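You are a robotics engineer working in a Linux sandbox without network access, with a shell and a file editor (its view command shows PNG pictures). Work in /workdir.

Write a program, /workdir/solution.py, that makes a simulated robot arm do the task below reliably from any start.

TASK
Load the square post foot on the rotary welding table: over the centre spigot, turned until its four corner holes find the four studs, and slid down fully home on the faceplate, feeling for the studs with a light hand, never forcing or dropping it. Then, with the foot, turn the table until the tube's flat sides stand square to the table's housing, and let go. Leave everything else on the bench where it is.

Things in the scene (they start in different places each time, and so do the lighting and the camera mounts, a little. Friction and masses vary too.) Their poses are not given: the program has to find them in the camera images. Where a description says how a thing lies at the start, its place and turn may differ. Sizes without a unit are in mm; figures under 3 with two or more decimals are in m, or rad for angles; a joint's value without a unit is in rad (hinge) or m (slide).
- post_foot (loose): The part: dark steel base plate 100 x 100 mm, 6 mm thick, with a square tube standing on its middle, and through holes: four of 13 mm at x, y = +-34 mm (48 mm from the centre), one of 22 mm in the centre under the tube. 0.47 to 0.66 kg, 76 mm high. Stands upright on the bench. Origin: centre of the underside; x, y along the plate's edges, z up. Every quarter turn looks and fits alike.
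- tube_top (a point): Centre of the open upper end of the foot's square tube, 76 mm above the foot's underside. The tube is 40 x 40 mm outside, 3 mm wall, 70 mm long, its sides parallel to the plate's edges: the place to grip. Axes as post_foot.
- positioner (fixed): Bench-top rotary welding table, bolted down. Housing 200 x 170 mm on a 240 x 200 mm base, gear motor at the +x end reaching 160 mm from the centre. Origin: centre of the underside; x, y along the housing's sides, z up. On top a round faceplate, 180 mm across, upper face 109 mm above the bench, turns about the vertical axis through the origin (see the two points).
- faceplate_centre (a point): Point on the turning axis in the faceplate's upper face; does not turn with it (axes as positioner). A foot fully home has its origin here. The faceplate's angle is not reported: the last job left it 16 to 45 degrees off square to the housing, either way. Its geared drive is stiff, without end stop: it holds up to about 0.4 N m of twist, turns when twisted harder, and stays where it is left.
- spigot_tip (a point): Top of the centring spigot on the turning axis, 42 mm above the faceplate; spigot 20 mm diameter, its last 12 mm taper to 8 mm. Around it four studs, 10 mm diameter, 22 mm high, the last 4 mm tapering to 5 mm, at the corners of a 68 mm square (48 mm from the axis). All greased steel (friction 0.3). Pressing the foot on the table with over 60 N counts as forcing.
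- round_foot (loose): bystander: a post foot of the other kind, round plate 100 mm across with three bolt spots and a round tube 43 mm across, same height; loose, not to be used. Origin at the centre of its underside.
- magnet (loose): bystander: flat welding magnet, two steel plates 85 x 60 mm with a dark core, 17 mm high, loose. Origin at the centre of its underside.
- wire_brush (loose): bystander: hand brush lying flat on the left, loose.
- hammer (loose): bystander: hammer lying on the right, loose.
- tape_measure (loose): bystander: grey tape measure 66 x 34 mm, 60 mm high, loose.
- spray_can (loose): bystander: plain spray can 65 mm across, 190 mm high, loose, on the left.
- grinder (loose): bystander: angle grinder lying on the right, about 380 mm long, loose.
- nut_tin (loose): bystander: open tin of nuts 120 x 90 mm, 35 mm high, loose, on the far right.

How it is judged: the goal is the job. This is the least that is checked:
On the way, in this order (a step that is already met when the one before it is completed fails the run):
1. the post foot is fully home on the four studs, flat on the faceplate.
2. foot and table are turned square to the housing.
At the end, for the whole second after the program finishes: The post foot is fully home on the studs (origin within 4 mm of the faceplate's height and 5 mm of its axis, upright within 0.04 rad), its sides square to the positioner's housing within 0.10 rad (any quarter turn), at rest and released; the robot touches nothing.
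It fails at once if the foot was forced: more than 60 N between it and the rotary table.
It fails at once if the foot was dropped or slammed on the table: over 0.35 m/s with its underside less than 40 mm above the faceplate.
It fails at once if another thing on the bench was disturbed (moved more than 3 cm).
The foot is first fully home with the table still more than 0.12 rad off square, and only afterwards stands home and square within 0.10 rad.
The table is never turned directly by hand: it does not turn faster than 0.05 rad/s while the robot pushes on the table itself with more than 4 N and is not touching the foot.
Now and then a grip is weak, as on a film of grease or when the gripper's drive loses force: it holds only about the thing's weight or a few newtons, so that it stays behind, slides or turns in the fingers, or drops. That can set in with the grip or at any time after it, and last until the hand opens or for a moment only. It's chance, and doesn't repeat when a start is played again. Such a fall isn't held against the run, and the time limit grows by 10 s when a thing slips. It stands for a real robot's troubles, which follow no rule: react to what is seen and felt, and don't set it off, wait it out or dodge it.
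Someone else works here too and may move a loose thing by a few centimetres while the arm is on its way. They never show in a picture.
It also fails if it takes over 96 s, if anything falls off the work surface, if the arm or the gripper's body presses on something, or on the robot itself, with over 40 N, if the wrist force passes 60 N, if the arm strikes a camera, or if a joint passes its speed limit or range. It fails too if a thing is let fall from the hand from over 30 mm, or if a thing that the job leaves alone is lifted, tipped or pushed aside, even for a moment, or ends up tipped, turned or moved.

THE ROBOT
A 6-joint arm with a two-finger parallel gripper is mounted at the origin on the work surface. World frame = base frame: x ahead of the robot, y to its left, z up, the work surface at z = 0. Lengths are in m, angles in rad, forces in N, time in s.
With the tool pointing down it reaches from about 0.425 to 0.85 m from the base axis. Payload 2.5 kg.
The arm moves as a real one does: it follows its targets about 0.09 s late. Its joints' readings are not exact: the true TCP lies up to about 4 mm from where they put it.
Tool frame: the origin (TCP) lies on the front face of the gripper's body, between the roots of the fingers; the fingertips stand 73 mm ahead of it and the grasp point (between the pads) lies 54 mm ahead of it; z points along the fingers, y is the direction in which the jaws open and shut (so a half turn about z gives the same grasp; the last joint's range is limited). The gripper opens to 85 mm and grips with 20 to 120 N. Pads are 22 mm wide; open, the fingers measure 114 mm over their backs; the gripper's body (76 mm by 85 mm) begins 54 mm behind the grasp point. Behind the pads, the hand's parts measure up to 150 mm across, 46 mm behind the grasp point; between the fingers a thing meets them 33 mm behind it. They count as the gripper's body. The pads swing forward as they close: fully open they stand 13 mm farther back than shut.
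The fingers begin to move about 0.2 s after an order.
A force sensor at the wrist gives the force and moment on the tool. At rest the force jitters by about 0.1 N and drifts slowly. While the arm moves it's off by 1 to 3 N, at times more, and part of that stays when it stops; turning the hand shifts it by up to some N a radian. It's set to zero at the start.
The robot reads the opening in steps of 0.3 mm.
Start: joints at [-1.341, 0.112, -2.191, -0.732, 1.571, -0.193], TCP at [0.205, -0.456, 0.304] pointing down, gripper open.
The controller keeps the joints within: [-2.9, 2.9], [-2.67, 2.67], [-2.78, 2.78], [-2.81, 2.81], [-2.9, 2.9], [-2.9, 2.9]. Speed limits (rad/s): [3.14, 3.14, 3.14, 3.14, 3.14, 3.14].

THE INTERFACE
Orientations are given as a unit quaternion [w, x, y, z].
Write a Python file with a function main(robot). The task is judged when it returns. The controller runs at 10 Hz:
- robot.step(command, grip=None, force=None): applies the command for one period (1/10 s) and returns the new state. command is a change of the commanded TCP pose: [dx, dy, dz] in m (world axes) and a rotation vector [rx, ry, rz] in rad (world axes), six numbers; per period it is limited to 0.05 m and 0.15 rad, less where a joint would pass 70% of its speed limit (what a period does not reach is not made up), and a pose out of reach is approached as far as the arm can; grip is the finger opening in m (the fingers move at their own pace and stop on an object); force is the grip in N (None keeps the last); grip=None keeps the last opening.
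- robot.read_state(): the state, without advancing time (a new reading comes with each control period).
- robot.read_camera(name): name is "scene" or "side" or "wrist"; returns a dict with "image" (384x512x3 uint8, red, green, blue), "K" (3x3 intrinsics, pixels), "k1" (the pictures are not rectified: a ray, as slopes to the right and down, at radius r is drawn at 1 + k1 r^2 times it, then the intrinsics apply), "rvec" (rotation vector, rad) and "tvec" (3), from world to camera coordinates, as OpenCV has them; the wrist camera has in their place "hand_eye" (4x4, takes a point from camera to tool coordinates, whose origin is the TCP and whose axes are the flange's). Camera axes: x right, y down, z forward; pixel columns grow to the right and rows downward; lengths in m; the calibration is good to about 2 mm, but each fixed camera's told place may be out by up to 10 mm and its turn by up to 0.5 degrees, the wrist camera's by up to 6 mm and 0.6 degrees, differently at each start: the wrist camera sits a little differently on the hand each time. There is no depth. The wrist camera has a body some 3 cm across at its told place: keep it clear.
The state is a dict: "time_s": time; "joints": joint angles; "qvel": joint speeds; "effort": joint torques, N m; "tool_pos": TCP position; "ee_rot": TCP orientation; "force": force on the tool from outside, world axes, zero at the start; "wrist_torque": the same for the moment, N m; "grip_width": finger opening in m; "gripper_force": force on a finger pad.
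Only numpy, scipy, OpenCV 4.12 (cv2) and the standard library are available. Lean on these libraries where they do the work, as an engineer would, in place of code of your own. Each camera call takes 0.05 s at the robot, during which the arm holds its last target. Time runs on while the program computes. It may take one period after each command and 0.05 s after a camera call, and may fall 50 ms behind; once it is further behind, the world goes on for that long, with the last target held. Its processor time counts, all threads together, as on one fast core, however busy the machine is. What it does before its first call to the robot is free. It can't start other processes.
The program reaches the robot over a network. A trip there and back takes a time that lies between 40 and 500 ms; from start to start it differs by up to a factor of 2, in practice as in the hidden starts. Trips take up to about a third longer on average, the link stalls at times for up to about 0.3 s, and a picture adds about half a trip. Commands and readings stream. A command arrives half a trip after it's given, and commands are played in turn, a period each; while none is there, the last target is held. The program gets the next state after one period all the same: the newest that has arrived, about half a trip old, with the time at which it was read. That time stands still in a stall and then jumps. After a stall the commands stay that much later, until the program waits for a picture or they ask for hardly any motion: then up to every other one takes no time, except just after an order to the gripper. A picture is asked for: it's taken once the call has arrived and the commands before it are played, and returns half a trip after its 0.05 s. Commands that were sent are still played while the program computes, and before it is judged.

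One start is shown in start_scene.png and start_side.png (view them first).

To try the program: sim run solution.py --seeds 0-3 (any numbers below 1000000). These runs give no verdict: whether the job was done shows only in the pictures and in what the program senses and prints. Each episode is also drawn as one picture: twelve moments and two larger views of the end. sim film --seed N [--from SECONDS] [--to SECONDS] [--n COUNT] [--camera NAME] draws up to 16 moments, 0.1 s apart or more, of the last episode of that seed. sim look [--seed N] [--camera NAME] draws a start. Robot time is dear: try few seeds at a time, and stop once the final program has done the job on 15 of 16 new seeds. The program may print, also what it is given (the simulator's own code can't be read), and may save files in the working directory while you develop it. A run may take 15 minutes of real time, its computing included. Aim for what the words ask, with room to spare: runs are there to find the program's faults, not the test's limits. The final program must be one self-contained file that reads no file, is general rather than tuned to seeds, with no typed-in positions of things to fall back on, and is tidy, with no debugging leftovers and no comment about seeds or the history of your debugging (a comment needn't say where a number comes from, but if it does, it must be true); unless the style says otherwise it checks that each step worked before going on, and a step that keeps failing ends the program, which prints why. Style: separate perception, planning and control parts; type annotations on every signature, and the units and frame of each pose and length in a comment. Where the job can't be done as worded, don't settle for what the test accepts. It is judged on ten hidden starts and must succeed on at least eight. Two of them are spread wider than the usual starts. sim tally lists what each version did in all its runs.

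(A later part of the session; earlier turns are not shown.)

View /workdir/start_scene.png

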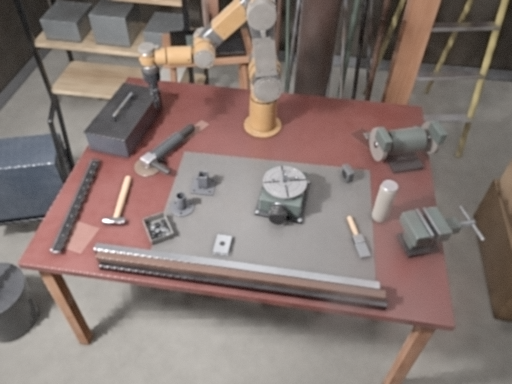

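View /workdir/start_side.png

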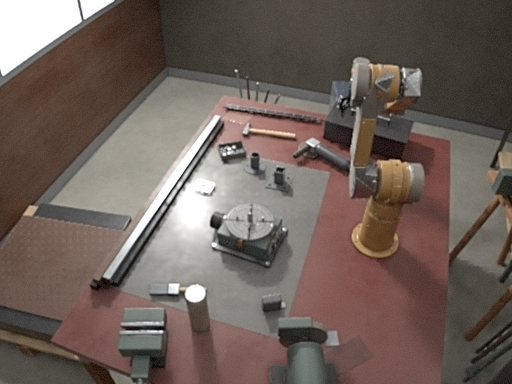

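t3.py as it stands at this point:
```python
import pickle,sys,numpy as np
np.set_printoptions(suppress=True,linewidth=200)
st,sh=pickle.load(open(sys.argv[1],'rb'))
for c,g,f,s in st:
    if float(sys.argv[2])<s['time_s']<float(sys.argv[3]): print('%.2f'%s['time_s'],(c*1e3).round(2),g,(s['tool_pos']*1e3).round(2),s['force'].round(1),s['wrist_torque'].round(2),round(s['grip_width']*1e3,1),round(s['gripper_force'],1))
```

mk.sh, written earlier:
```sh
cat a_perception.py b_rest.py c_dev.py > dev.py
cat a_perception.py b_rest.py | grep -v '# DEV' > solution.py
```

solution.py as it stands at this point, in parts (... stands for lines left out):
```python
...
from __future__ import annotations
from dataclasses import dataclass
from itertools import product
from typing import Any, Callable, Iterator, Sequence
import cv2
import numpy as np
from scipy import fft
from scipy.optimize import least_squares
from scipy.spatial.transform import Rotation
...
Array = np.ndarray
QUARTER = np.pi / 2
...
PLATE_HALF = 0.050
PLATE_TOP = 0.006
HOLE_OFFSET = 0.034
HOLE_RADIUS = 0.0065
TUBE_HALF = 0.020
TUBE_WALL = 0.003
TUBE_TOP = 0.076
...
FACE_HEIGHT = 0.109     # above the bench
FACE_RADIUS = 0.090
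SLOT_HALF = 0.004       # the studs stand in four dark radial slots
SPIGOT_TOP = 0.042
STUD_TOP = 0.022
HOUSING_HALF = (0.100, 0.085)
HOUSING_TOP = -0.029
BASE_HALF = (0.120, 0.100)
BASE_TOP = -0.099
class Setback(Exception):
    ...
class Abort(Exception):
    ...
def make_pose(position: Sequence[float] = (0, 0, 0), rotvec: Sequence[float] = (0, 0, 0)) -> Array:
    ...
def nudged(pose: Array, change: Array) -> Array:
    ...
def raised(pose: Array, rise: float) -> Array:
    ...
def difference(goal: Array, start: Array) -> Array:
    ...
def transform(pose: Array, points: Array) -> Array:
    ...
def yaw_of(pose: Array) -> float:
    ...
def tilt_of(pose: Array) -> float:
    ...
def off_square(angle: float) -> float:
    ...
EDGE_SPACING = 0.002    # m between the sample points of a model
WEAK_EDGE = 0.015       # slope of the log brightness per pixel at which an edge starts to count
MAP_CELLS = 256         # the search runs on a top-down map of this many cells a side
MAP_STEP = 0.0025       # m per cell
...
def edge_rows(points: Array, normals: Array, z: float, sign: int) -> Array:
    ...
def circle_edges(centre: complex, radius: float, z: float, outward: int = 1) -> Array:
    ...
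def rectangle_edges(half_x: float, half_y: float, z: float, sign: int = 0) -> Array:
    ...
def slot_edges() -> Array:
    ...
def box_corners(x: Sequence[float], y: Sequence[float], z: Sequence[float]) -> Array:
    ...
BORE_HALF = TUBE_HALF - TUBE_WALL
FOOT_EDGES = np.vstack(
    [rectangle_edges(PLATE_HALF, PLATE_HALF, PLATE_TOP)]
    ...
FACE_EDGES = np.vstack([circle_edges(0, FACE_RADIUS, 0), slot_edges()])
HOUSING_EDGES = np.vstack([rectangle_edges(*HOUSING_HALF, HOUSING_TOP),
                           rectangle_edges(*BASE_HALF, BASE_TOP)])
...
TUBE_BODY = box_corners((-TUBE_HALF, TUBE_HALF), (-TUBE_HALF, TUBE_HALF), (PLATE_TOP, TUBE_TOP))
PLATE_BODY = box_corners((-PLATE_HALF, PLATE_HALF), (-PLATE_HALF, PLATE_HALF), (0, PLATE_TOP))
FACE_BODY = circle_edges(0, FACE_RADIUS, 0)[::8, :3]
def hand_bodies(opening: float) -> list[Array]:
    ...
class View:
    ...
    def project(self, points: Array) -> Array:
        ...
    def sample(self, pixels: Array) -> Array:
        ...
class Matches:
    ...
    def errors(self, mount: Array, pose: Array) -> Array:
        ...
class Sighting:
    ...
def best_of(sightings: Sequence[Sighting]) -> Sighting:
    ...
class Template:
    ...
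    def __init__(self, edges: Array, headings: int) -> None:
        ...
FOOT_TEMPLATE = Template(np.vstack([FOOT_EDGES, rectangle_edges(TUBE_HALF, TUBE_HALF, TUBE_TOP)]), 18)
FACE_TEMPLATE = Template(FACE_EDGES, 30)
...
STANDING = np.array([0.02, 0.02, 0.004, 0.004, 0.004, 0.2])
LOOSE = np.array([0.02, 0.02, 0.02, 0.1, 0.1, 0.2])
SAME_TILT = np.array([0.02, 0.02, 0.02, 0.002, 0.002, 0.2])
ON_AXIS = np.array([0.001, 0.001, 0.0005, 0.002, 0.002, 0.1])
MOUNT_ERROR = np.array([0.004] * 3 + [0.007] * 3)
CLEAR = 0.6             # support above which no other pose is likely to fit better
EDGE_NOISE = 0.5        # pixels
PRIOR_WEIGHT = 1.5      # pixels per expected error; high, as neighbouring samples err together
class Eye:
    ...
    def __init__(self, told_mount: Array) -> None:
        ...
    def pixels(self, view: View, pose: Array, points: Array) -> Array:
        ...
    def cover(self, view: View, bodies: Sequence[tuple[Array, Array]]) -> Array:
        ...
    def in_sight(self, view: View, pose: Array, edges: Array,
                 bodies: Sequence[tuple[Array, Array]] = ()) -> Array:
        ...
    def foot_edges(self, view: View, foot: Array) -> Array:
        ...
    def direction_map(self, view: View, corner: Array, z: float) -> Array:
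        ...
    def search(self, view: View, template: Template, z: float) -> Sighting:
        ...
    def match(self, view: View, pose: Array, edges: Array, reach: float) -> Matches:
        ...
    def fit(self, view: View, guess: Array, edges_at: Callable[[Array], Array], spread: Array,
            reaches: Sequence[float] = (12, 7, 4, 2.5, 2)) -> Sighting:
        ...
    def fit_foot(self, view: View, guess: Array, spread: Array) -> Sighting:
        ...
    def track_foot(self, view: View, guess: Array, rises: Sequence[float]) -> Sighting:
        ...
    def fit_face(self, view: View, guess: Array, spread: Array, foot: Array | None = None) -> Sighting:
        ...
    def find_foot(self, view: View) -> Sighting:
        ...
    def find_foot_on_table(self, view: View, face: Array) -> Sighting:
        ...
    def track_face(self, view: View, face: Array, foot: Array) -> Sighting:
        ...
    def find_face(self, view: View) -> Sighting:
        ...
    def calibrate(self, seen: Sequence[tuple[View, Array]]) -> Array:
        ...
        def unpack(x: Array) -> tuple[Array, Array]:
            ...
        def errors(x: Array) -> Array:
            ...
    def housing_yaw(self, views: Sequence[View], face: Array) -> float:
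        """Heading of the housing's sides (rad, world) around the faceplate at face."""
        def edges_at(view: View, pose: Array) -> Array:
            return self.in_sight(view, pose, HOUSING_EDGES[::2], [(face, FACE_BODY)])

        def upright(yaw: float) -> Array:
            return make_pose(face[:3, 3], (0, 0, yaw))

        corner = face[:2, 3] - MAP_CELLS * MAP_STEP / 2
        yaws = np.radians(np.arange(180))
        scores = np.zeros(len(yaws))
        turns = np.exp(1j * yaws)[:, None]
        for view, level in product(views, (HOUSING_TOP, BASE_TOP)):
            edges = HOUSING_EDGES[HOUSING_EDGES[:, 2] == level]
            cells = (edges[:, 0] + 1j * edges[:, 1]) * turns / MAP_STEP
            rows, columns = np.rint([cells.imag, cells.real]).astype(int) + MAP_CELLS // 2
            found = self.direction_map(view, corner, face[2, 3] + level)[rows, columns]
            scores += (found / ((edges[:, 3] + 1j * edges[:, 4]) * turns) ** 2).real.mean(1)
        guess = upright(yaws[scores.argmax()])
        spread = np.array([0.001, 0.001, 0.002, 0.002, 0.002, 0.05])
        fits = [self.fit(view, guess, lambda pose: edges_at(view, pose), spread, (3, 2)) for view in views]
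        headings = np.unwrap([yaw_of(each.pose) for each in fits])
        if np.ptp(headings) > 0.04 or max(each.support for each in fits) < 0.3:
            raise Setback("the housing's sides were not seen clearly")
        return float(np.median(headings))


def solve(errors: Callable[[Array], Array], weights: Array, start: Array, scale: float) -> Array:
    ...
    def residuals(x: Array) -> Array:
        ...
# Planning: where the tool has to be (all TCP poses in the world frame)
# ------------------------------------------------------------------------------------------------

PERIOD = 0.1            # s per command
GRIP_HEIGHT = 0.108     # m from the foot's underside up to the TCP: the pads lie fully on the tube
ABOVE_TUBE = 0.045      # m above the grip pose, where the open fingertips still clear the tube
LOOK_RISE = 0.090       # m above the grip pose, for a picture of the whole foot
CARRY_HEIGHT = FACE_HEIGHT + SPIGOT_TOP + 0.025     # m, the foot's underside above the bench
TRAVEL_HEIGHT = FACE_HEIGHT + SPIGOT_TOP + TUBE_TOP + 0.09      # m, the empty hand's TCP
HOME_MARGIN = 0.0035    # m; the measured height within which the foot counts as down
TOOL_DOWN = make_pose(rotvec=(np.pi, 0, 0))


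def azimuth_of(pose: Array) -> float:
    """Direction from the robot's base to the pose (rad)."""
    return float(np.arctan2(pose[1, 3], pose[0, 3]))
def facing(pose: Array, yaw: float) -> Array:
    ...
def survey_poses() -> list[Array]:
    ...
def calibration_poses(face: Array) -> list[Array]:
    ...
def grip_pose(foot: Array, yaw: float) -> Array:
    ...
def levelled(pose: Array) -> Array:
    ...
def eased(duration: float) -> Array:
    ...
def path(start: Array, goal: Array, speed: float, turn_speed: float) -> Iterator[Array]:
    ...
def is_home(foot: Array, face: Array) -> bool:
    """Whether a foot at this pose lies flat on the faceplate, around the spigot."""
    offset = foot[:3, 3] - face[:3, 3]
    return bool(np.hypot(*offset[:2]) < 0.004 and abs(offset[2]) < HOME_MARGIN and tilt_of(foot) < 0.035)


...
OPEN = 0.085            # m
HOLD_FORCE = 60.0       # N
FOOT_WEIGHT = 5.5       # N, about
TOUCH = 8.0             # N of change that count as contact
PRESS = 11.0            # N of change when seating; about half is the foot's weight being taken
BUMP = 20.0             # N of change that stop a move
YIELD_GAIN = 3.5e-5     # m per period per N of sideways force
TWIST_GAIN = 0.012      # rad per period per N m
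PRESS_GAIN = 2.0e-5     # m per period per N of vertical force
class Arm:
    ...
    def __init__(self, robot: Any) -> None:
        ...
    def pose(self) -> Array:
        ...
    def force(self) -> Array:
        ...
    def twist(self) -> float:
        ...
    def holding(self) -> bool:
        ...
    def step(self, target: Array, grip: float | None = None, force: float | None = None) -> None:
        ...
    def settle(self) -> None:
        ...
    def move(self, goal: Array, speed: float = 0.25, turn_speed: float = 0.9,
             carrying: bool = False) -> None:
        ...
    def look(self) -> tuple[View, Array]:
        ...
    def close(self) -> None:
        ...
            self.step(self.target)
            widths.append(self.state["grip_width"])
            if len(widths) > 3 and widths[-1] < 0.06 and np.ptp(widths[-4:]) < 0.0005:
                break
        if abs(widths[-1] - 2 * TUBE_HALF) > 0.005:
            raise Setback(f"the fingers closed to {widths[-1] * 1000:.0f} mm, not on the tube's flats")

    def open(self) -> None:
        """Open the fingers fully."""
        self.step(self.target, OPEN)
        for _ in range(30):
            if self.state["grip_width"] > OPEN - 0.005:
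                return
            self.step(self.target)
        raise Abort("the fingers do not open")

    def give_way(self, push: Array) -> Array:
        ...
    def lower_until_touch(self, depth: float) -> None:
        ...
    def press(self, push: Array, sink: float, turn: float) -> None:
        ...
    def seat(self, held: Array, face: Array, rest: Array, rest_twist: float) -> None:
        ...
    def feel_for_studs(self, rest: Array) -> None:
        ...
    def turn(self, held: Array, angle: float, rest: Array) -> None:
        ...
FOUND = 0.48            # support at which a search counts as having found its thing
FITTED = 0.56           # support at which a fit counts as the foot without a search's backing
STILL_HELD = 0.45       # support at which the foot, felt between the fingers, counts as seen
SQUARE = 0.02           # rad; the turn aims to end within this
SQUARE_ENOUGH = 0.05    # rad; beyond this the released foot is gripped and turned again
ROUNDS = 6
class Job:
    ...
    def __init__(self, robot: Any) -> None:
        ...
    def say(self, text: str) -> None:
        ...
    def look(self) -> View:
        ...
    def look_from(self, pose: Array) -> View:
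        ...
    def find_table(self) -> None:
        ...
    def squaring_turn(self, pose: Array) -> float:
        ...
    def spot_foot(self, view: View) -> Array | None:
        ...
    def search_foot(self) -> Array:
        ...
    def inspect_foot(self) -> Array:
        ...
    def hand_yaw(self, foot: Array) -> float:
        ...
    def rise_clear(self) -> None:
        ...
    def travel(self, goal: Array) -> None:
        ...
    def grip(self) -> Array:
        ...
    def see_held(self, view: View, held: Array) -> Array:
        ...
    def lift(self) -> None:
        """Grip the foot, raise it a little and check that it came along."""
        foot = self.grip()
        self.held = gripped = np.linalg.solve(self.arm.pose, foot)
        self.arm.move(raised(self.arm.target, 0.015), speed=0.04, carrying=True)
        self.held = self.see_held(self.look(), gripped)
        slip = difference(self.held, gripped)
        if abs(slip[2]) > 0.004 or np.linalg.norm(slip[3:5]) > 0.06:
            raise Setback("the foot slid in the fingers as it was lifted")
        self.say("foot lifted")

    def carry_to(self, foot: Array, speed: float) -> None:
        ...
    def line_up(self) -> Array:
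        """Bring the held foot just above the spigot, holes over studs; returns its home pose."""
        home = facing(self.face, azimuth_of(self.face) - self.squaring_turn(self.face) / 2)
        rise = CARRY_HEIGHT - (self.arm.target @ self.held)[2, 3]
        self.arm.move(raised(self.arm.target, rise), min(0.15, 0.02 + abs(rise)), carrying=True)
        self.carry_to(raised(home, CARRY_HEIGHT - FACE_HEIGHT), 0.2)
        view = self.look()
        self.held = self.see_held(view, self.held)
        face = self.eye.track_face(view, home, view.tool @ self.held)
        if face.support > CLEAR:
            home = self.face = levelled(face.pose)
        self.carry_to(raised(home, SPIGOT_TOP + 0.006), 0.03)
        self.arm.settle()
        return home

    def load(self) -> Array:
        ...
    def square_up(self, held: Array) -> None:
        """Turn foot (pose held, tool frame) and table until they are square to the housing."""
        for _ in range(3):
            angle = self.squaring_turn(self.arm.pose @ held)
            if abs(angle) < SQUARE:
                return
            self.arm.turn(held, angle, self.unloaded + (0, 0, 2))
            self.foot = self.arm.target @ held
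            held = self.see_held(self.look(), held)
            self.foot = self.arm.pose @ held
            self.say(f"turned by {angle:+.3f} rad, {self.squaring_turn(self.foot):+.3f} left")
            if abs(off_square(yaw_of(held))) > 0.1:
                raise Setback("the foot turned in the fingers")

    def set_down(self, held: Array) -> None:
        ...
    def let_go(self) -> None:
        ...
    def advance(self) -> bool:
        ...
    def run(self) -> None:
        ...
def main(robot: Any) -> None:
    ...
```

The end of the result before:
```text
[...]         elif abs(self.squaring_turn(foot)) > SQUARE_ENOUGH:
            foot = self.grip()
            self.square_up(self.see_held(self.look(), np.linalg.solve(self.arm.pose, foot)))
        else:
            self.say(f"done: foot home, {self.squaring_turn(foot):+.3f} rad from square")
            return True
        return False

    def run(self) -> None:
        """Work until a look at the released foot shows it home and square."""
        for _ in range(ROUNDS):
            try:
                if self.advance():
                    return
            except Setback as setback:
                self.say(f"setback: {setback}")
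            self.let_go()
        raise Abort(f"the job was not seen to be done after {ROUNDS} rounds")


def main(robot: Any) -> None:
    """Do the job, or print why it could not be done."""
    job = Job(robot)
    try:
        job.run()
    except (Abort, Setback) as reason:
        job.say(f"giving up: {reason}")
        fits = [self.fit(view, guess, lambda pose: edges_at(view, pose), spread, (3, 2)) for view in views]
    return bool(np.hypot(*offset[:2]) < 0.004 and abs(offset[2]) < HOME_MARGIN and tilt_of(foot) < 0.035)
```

```bash
cd /workdir; python3 t3.py data/run_69446503.pkl 14.4 17 | cut -c1-150
```

```text
14.50 [0. 0. 0. 0. 0. 0.] None [ 471.88 -182.25  109.18] [-0.2  0.1 -0.3] [ 0.02 -0.   -0.  ] 85.3 0.0
14.61 [0. 0. 0. 0. 0. 0.] 0.0 [ 471.94 -182.28  109.27] [-0.1  0.2 -0.2] [0.01 0.   0.  ] 85.3 0.0
14.71 [0. 0. 0. 0. 0. 0.] None [ 471.96 -182.28  109.29] [-0.1  0.2 -0.1] [ 0.01 -0.01  0.  ] 85.3 0.0
14.81 [0. 0. 0. 0. 0. 0.] None [ 471.94 -182.27  109.27] [-0.3  0.2  0.1] [ 0.01 -0.01  0.01] 85.3 0.0
14.88 [0. 0. 0. 0. 0. 0.] None [ 471.94 -182.28  109.27] [-0.2  0.2 -0. ] [0.01 0.01 0.  ] 85.3 0.0
15.01 [0. 0. 0. 0. 0. 0.] None [ 471.94 -182.28  109.26] [-0.3  0.2 -0.1] [ 0.02 -0.    0.  ] 69.9 0.0
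15.10 [0. 0. 0. 0. 0. 0.] None [ 471.96 -182.24  109.27] [-0.3  0.5 -0.1] [0.01 0.01 0.02] 56.7 0.0
15.20 [0. 0. 0. 0. 0. 0.] None [ 471.91 -182.54  109.39] [ 1.3 -4.3  0.1] [-0.95 -0.52  0.11] 41.3 3.0
15.31 [0. 0. 0. 0. 0. 0.] None [ 472.15 -182.71  109.72] [-1.4 -1.9  4.4] [-0.11  0.45  0.05] 39.4 62.4
15.41 [0. 0. 0. 0. 0. 0.] None [ 472.15 -182.72  109.71] [-0.6 -2.1  1.6] [-0.25  0.1   0.09] 39.4 62.2
15.51 [0. 0. 0. 0. 0. 0.] None [ 472.15 -182.67  109.62] [-0.1 -2.1  1.2] [-0.26  0.    0.07] 39.7 19.8
15.60 [0. 0. 0. 0. 0. 0.] None [ 472.14 -182.67  109.6 ] [ 0.1 -2.   1.1] [-0.26 -0.03  0.05] 40.0 14.0
15.70 [0. 0. 0. 0. 0. 0.] None [ 472.13 -182.69  109.54] [ 0.2 -2.2  1. ] [-0.29 -0.06  0.05] 40.0 13.9
15.80 [0. 0. 0. 0. 0. 0.] None [ 472.13 -182.69  109.53] [ 0.3 -2.3  1.1] [-0.28 -0.09  0.06] 40.0 13.9
15.90 [0.  0.  2.2 0.  0.  0. ] None [ 472.13 -182.69  109.52] [ 0.5 -2.2  1. ] [-0.29 -0.09  0.06] 40.0 13.9
16.00 [0.  0.  5.3 0.  0.  0. ] None [ 472.13 -182.69  109.52] [ 0.4 -2.2  1.2] [-0.29 -0.1   0.07] 40.0 13.9
16.11 [0.  0.  5.3 0.  0.  0. ] None [ 471.72 -182.66  109.3 ] [ 1.5 -3.1 -0.8] [-0.63 -0.31  0.01] 40.0 13.7
16.18 [0.  0.  2.2 0.  0.  0. ] None [ 470.93 -182.09  110.37] [ 0.1 -2.3 -2.3] [-0.52 -0.14 -0.02] 40.0 13.1
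16.30 [0. 0. 0. 0. 0. 0.] None [ 471.32 -181.92  117.22] [-0.2 -0.7 -1. ] [-0.21 -0.03 -0.03] 40.0 10.3
16.40 [0. 0. 0. 0. 0. 0.] None [ 471.86 -181.78  122.53] [ 0.   0.8 -0.6] [ 0.06  0.   -0.02] 39.7 11.9
16.50 [0. 0. 0. 0. 0. 0.] None [ 471.89 -181.76  124.2 ] [-0.3  0.4 -1.2] [ 0.07  0.   -0.05] 39.7 13.8
16.88 [0. 0. 0. 0. 0. 0.] None [ 471.9  -181.77  124.21] [-0.   1.  -0.2] [ 0.2  -0.06 -0.03] 39.7 14.0
16.98 [0. 0. 0. 0. 0. 0.] None [ 471.89 -181.76  124.21] [ 0.3  1.2 -0.3] [ 0.24 -0.09 -0.05] 39.7 14.0
```

```bash
cd /workdir; python3 - <<'E'
s=open('b_rest.py').read()
s=s.replace("SPIGOT_TOP + 0.025 ","SPIGOT_TOP + 0.040 ").replace("SPIGOT_TOP + 0.006), 0.03)","SPIGOT_TOP + 0.006), 0.04)").replace("HOME_MARGIN = 0.0035 ","HOME_MARGIN = 0.004  ")
s=s.replace('''    def open(self)''','''    def check_grip(self) -> None:
        """Raise unless the pads press as firmly as they were told to."""
        if self.state["gripper_force"] < HOLD_FORCE / 2:
            raise Setback("the grip is weak")

    def open(self)''')
s=s.replace('''        self.say("foot lifted")''','''        self.arm.check_grip()
        self.say("foot lifted")''')
s=s.replace('''        self.carry_to(raised(home, CARRY''','''        self.arm.check_grip()
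        self.carry_to(raised(home, CARRY''')
s=s.replace('''            self.arm.turn(held''','''            self.arm.check_grip()
            self.arm.turn(held''')
s=s.replace("    return bool(np.hypot(*offset[:2]) < 0.004 and abs(offset[2]) < HOME_MARGIN and tilt_of(foot) < 0.035)","    centred = np.hypot(*offset[:2]) < 0.004\n    return bool(centred and abs(offset[2]) < HOME_MARGIN and tilt_of(foot) < 0.035)")
s=s.replace('"""Where','"""Where')
open('b_rest.py','w').write(s)
s=open('a_perception.py').read()
s=s.replace("spread, (3, 2)) for view in views]","spread, (3, 2))\n                for view in views]")
open('a_perception.py','w').write(s)
E
sh mk.sh; sim run solution.py --seeds 100-107
```

```text
seed 100: ran (42.93 s, 2.02 s of it while the program computed)
  peaks (forces smoothed over 0.04 s; joint_speed as a share of its limit): {'wrist_N': 14.91, 'joint_speed': 0.45}
  printed:
      9.8 s  table at [0.479 0.203], +0.31 rad from square
     19.4 s  foot lifted
     35.6 s  foot is home
     37.6 s  turned by +0.298 rad, -0.002 left
     40.9 s  done: foot home, +0.005 rad from square
seed 101: ran (40.18 s, 1.93 s of it while the program computed)
  peaks (forces smoothed over 0.04 s; joint_speed as a share of its limit): {'wrist_N': 14.45, 'joint_speed': 0.53}
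  printed:
     10.0 s  table at [0.584 0.074], -0.58 rad from square
     18.1 s  foot lifted
     32.0 s  foot is home
     35.2 s  turned by -0.581 rad, -0.000 left
     38.3 s  done: foot home, -0.003 rad from square
seed 102: ran (41.14 s, 1.88 s of it while the program computed)
  peaks (forces smoothed over 0.04 s; joint_speed as a share of its limit): {'wrist_N': 22.39, 'joint_speed': 0.45}; upsets: ['post_foot was moved 26 mm at 12.7 s']
  printed:
     10.1 s  table at [0.428 0.221], +0.59 rad from square
     18.5 s  foot lifted
     33.0 s  foot is home
     36.2 s  turned by +0.588 rad, +0.010 left
     39.3 s  done: foot home, +0.005 rad from square
seed 103: ran (37.87 s, 1.8 s of it while the program computed)
  peaks (forces smoothed over 0.04 s; joint_speed as a share of its limit): {'wrist_N': 11.26, 'joint_speed': 0.45}; upsets: ['post_foot was moved 18 mm at 10.9 s']
  printed:
      9.4 s  table at [0.467 0.067], +0.40 rad from square
     16.8 s  foot lifted
     30.8 s  foot is home
     33.1 s  turned by +0.395 rad, +0.002 left
     36.0 s  done: foot home, +0.007 rad from square
seed 104: ran (39.85 s, 2.0 s of it while the program computed)
  peaks (forces smoothed over 0.04 s; joint_speed as a share of its limit): {'wrist_N': 11.65, 'joint_speed': 0.45}
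  printed:
      9.8 s  table at [0.63  0.198], -0.66 rad from square
     17.4 s  foot lifted
     31.8 s  foot is home
     35.5 s  turned by -0.668 rad, -0.003 left
     38.0 s  done: foot home, -0.006 rad from square
seed 105: ran (39.66 s, 2.23 s of it while the program computed)
  peaks (forces smoothed over 0.04 s; joint_speed as a share of its limit): {'wrist_N': 20.97, 'joint_speed': 0.51}; upsets: ['post_foot was moved 29 mm at 12.0 s']
  printed:
      9.7 s  table at [0.594 0.202], -0.69 rad from square
     17.6 s  foot lifted
     31.6 s  foot is home
     35.2 s  turned by -0.693 rad, +0.003 left
     37.7 s  done: foot home, -0.000 rad from square
seed 106: ran (39.6 s, 2.05 s of it while the program computed)
  peaks (forces smoothed over 0.04 s; joint_speed as a share of its limit): {'wrist_N': 12.07, 'joint_speed': 0.43}
  printed:
     10.3 s  table at [0.64  0.199], +0.31 rad from square
     17.7 s  foot lifted
     32.6 s  foot is home
     35.2 s  turned by +0.309 rad, +0.006 left
     37.7 s  done: foot home, +0.010 rad from square
seed 107: ran (40.75 s, 2.06 s of it while the program computed)
  peaks (forces smoothed over 0.04 s; joint_speed as a share of its limit): {'wrist_N': 14.43, 'joint_speed': 0.5}
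  printed:
      9.7 s  table at [0.524 0.207], -0.78 rad from square
     17.8 s  foot lifted
     32.3 s  foot is home
     36.4 s  turned by -0.783 rad, -0.002 left
     38.9 s  done: foot home, -0.004 rad from square
seed 100 drawn, picture: /workdir/pics/film_30_100.png
seed 101 drawn, picture: /workdir/pics/film_30_101.png
seed 102 drawn, picture: /workdir/pics/film_30_102.png
seed 103 drawn, picture: /workdir/pics/film_30_103.png
seed 104 drawn, picture: /workdir/pics/film_30_104.png
seed 105 drawn, picture: /workdir/pics/film_30_105.png
seed 106 drawn, picture: /workdir/pics/film_30_106.png
seed 107 drawn, picture: /workdir/pics/film_30_107.png
8 run
```

```bash
cd /workdir; sim run solution.py --seeds 108-115; python3 -c "
import cv2,numpy as np,glob
im=[cv2.resize(cv2.imread(glob.glob(f'pics/film_*_{s}.png')[0])[675:,:600],(480,360)) for s in range(100,116)]
cv2.imwrite('m.png',np.vstack([np.hstack(im[i:i+4]) for i in range(0,16,4)]))"
```

View /workdir/m.png

```text
seed 108: ran (36.73 s, 2.17 s of it while the program computed)
  peaks (forces smoothed over 0.04 s; joint_speed as a share of its limit): {'wrist_N': 12.72, 'joint_speed': 0.45}; upsets: ['post_foot was moved 27 mm at 10.8 s']
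  printed:
      9.6 s  table at [0.479 0.211], -0.50 rad from square
     16.4 s  foot lifted
     29.8 s  foot is home
     32.5 s  turned by -0.502 rad, -0.004 left
     34.9 s  done: foot home, -0.004 rad from square
seed 109: ran (39.28 s, 2.34 s of it while the program computed)
  peaks (forces smoothed over 0.04 s; joint_speed as a share of its limit): {'wrist_N': 10.52, 'joint_speed': 0.45}
  printed:
      9.9 s  table at [0.496 0.226], +0.68 rad from square
     17.5 s  foot lifted
     31.7 s  foot is home
     35.1 s  turned by +0.691 rad, -0.009 left
     37.3 s  done: foot home, -0.009 rad from square
seed 110: ran (39.16 s, 1.95 s of it while the program computed)
  peaks (forces smoothed over 0.04 s; joint_speed as a share of its limit): {'wrist_N': 16.37, 'joint_speed': 0.62}
  printed:
      9.5 s  table at [0.52 0.16], -0.52 rad from square
     17.3 s  foot lifted
     31.9 s  foot is home
     34.8 s  turned by -0.518 rad, +0.001 left
     37.3 s  done: foot home, -0.002 rad from square
seed 111: ran (39.36 s, 2.69 s of it while the program computed)
  peaks (forces smoothed over 0.04 s; joint_speed as a share of its limit): {'wrist_N': 33.47, 'joint_speed': 0.45}
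  printed:
      9.5 s  table at [0.422 0.121], +0.52 rad from square
     17.2 s  foot lifted
     31.1 s  foot is home
     33.9 s  turned by +0.516 rad, +0.008 left
     37.0 s  done: foot home, +0.014 rad from square
seed 112: ran (42.02 s, 2.27 s of it while the program computed)
  peaks (forces smoothed over 0.04 s; joint_speed as a share of its limit): {'wrist_N': 10.53, 'joint_speed': 0.43}
  printed:
     11.4 s  table at [0.626 0.34 ], -0.34 rad from square
     19.6 s  foot lifted
     34.5 s  foot is home
     37.3 s  turned by -0.346 rad, -0.003 left
     39.9 s  done: foot home, -0.005 rad from square
seed 113: ran (42.58 s, 2.3 s of it while the program computed)
  peaks (forces smoothed over 0.04 s; joint_speed as a share of its limit): {'wrist_N': 13.3, 'joint_speed': 0.45}
  printed:
     10.2 s  table at [0.488 0.218], -0.75 rad from square
     19.0 s  foot lifted
     34.0 s  foot is home
     38.0 s  turned by -0.757 rad, -0.001 left
     40.5 s  done: foot home, -0.006 rad from square
seed 114: ran (37.67 s, 1.82 s of it while the program computed)
  peaks (forces smoothed over 0.04 s; joint_speed as a share of its limit): {'wrist_N': 14.38, 'joint_speed': 0.45}
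  printed:
      9.0 s  table at [0.502 0.136], +0.67 rad from square
     16.2 s  foot lifted
     30.4 s  foot is home
     33.8 s  turned by +0.672 rad, +0.003 left
     35.9 s  done: foot home, +0.004 rad from square
seed 115: ran (38.5 s, 1.74 s of it while the program computed)
  peaks (forces smoothed over 0.04 s; joint_speed as a share of its limit): {'wrist_N': 15.12, 'joint_speed': 0.57}
  printed:
      9.9 s  table at [0.581 0.109], -0.28 rad from square
     17.3 s  foot lifted
     31.4 s  foot is home
     34.0 s  turned by -0.289 rad, -0.002 left
     36.7 s  done: foot home, -0.008 rad from square
seed 108 drawn, picture: /workdir/pics/film_38_108.png
seed 109 drawn, picture: /workdir/pics/film_38_109.png
seed 110 drawn, picture: /workdir/pics/film_38_110.png
seed 111 drawn, picture: /workdir/pics/film_38_111.png
seed 112 drawn, picture: /workdir/pics/film_38_112.png
seed 113 drawn, picture: /workdir/pics/film_38_113.png
seed 114 drawn, picture: /workdir/pics/film_38_114.png
seed 115 drawn, picture: /workdir/pics/film_38_115.png
8 run
```

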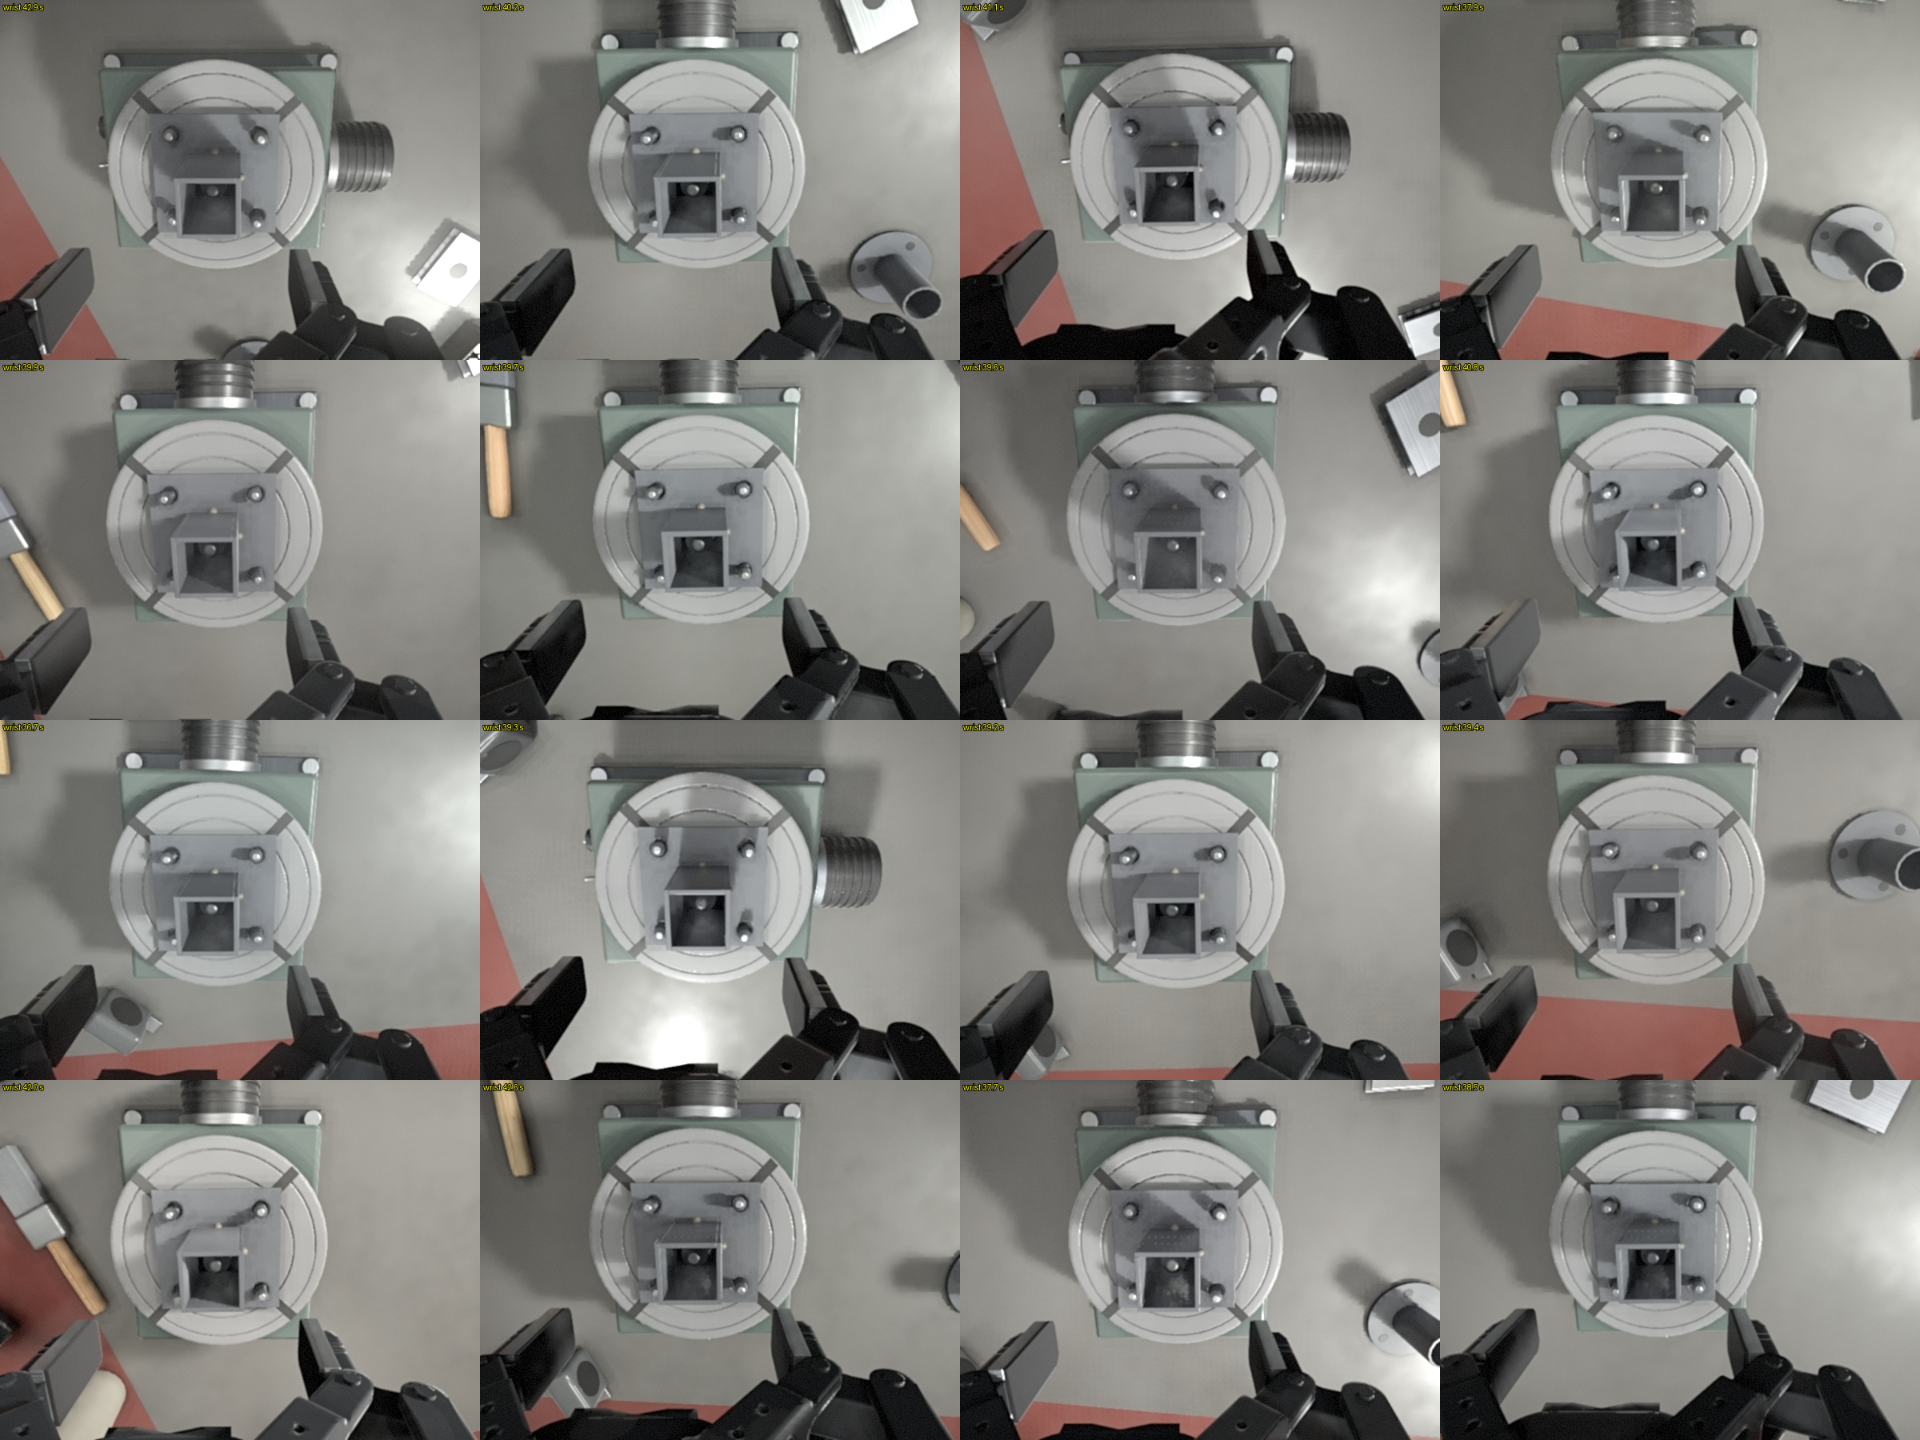

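```bash
cd /workdir; sim tally; grep -n -i 'dev\b\|seed\|pickle\|print(' solution.py; python3 - <<'E'
import ast
t=ast.parse(open('solution.py').read())
print([f.name for f in ast.walk(t) if isinstance(f,ast.FunctionDef) and (f.returns is None or any(a.annotation is None and a.arg!='self' for a in f.args.args))])
E
wc -l solution.py; mkdir -p dev_files; mv a_perception.py b_rest.py c_dev.py dev.py inj?.py p0.py probe.py t?.py mk.sh m.png data dev_files/; rm -rf __pycache__; ls
```

```text
version 1, probe.py: 1 runs, on seeds 0; peak wrist force 0 N, highest fall 0 mm, largest shift of a thing to be left alone 0 mm
version 2, probe.py: 3 runs, on seeds 1-3; peak wrist force 3 N, highest fall 0 mm, largest shift of a thing to be left alone 0 mm
version 3, probe.py: 3 runs, on seeds 4-6; peak wrist force 5 N, highest fall 0 mm, largest shift of a thing to be left alone 0 mm
version 4, dev.py: 2 runs, on seeds 0-1; peak wrist force 16 N, highest fall 0 mm, largest shift of a thing to be left alone 0 mm
version 5, dev.py: 8 runs, on seeds 2-9; peak wrist force 20 N, highest fall 1 mm, largest shift of a thing to be left alone 0 mm
version 6, inj1.py: 1 runs, on seeds 10; peak wrist force 20 N, highest fall 0 mm, largest shift of a thing to be left alone 0 mm
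version 7, inj2.py: 2 runs, on seeds 11-12; peak wrist force 12 N, highest fall 148 mm, largest shift of a thing to be left alone 0 mm
version 8, inj1.py: 1 runs, on seeds 13; peak wrist force 18 N, highest fall 0 mm, largest shift of a thing to be left alone 0 mm
version 9, inj2.py: 1 runs, on seeds 14; peak wrist force 21 N, highest fall 10 mm, largest shift of a thing to be left alone 0 mm
version 10, solution.py as it stands: 16 runs, on seeds 100-115; peak wrist force 34 N, highest fall 1 mm, largest shift of a thing to be left alone 7 mm
751:        print(f"{self.arm.state['time_s']:5.1f} s  {text}")
[]
1009 solution.py
dev_files
pics
solution.py
start_scene.png
start_side.png
```

```bash
cd /workdir; sim film --seed 111 --from 11 --to 20 --n 16 --camera wrist; sim film --seed 112 --from 24 --to 42 --n 12 --camera side
```

```text
picture: /workdir/pics/part_0_111.png
picture: /workdir/pics/part_1_112.png
```

View /workdir/pics/part_0_111.png

View /workdir/pics/part_1_112.png

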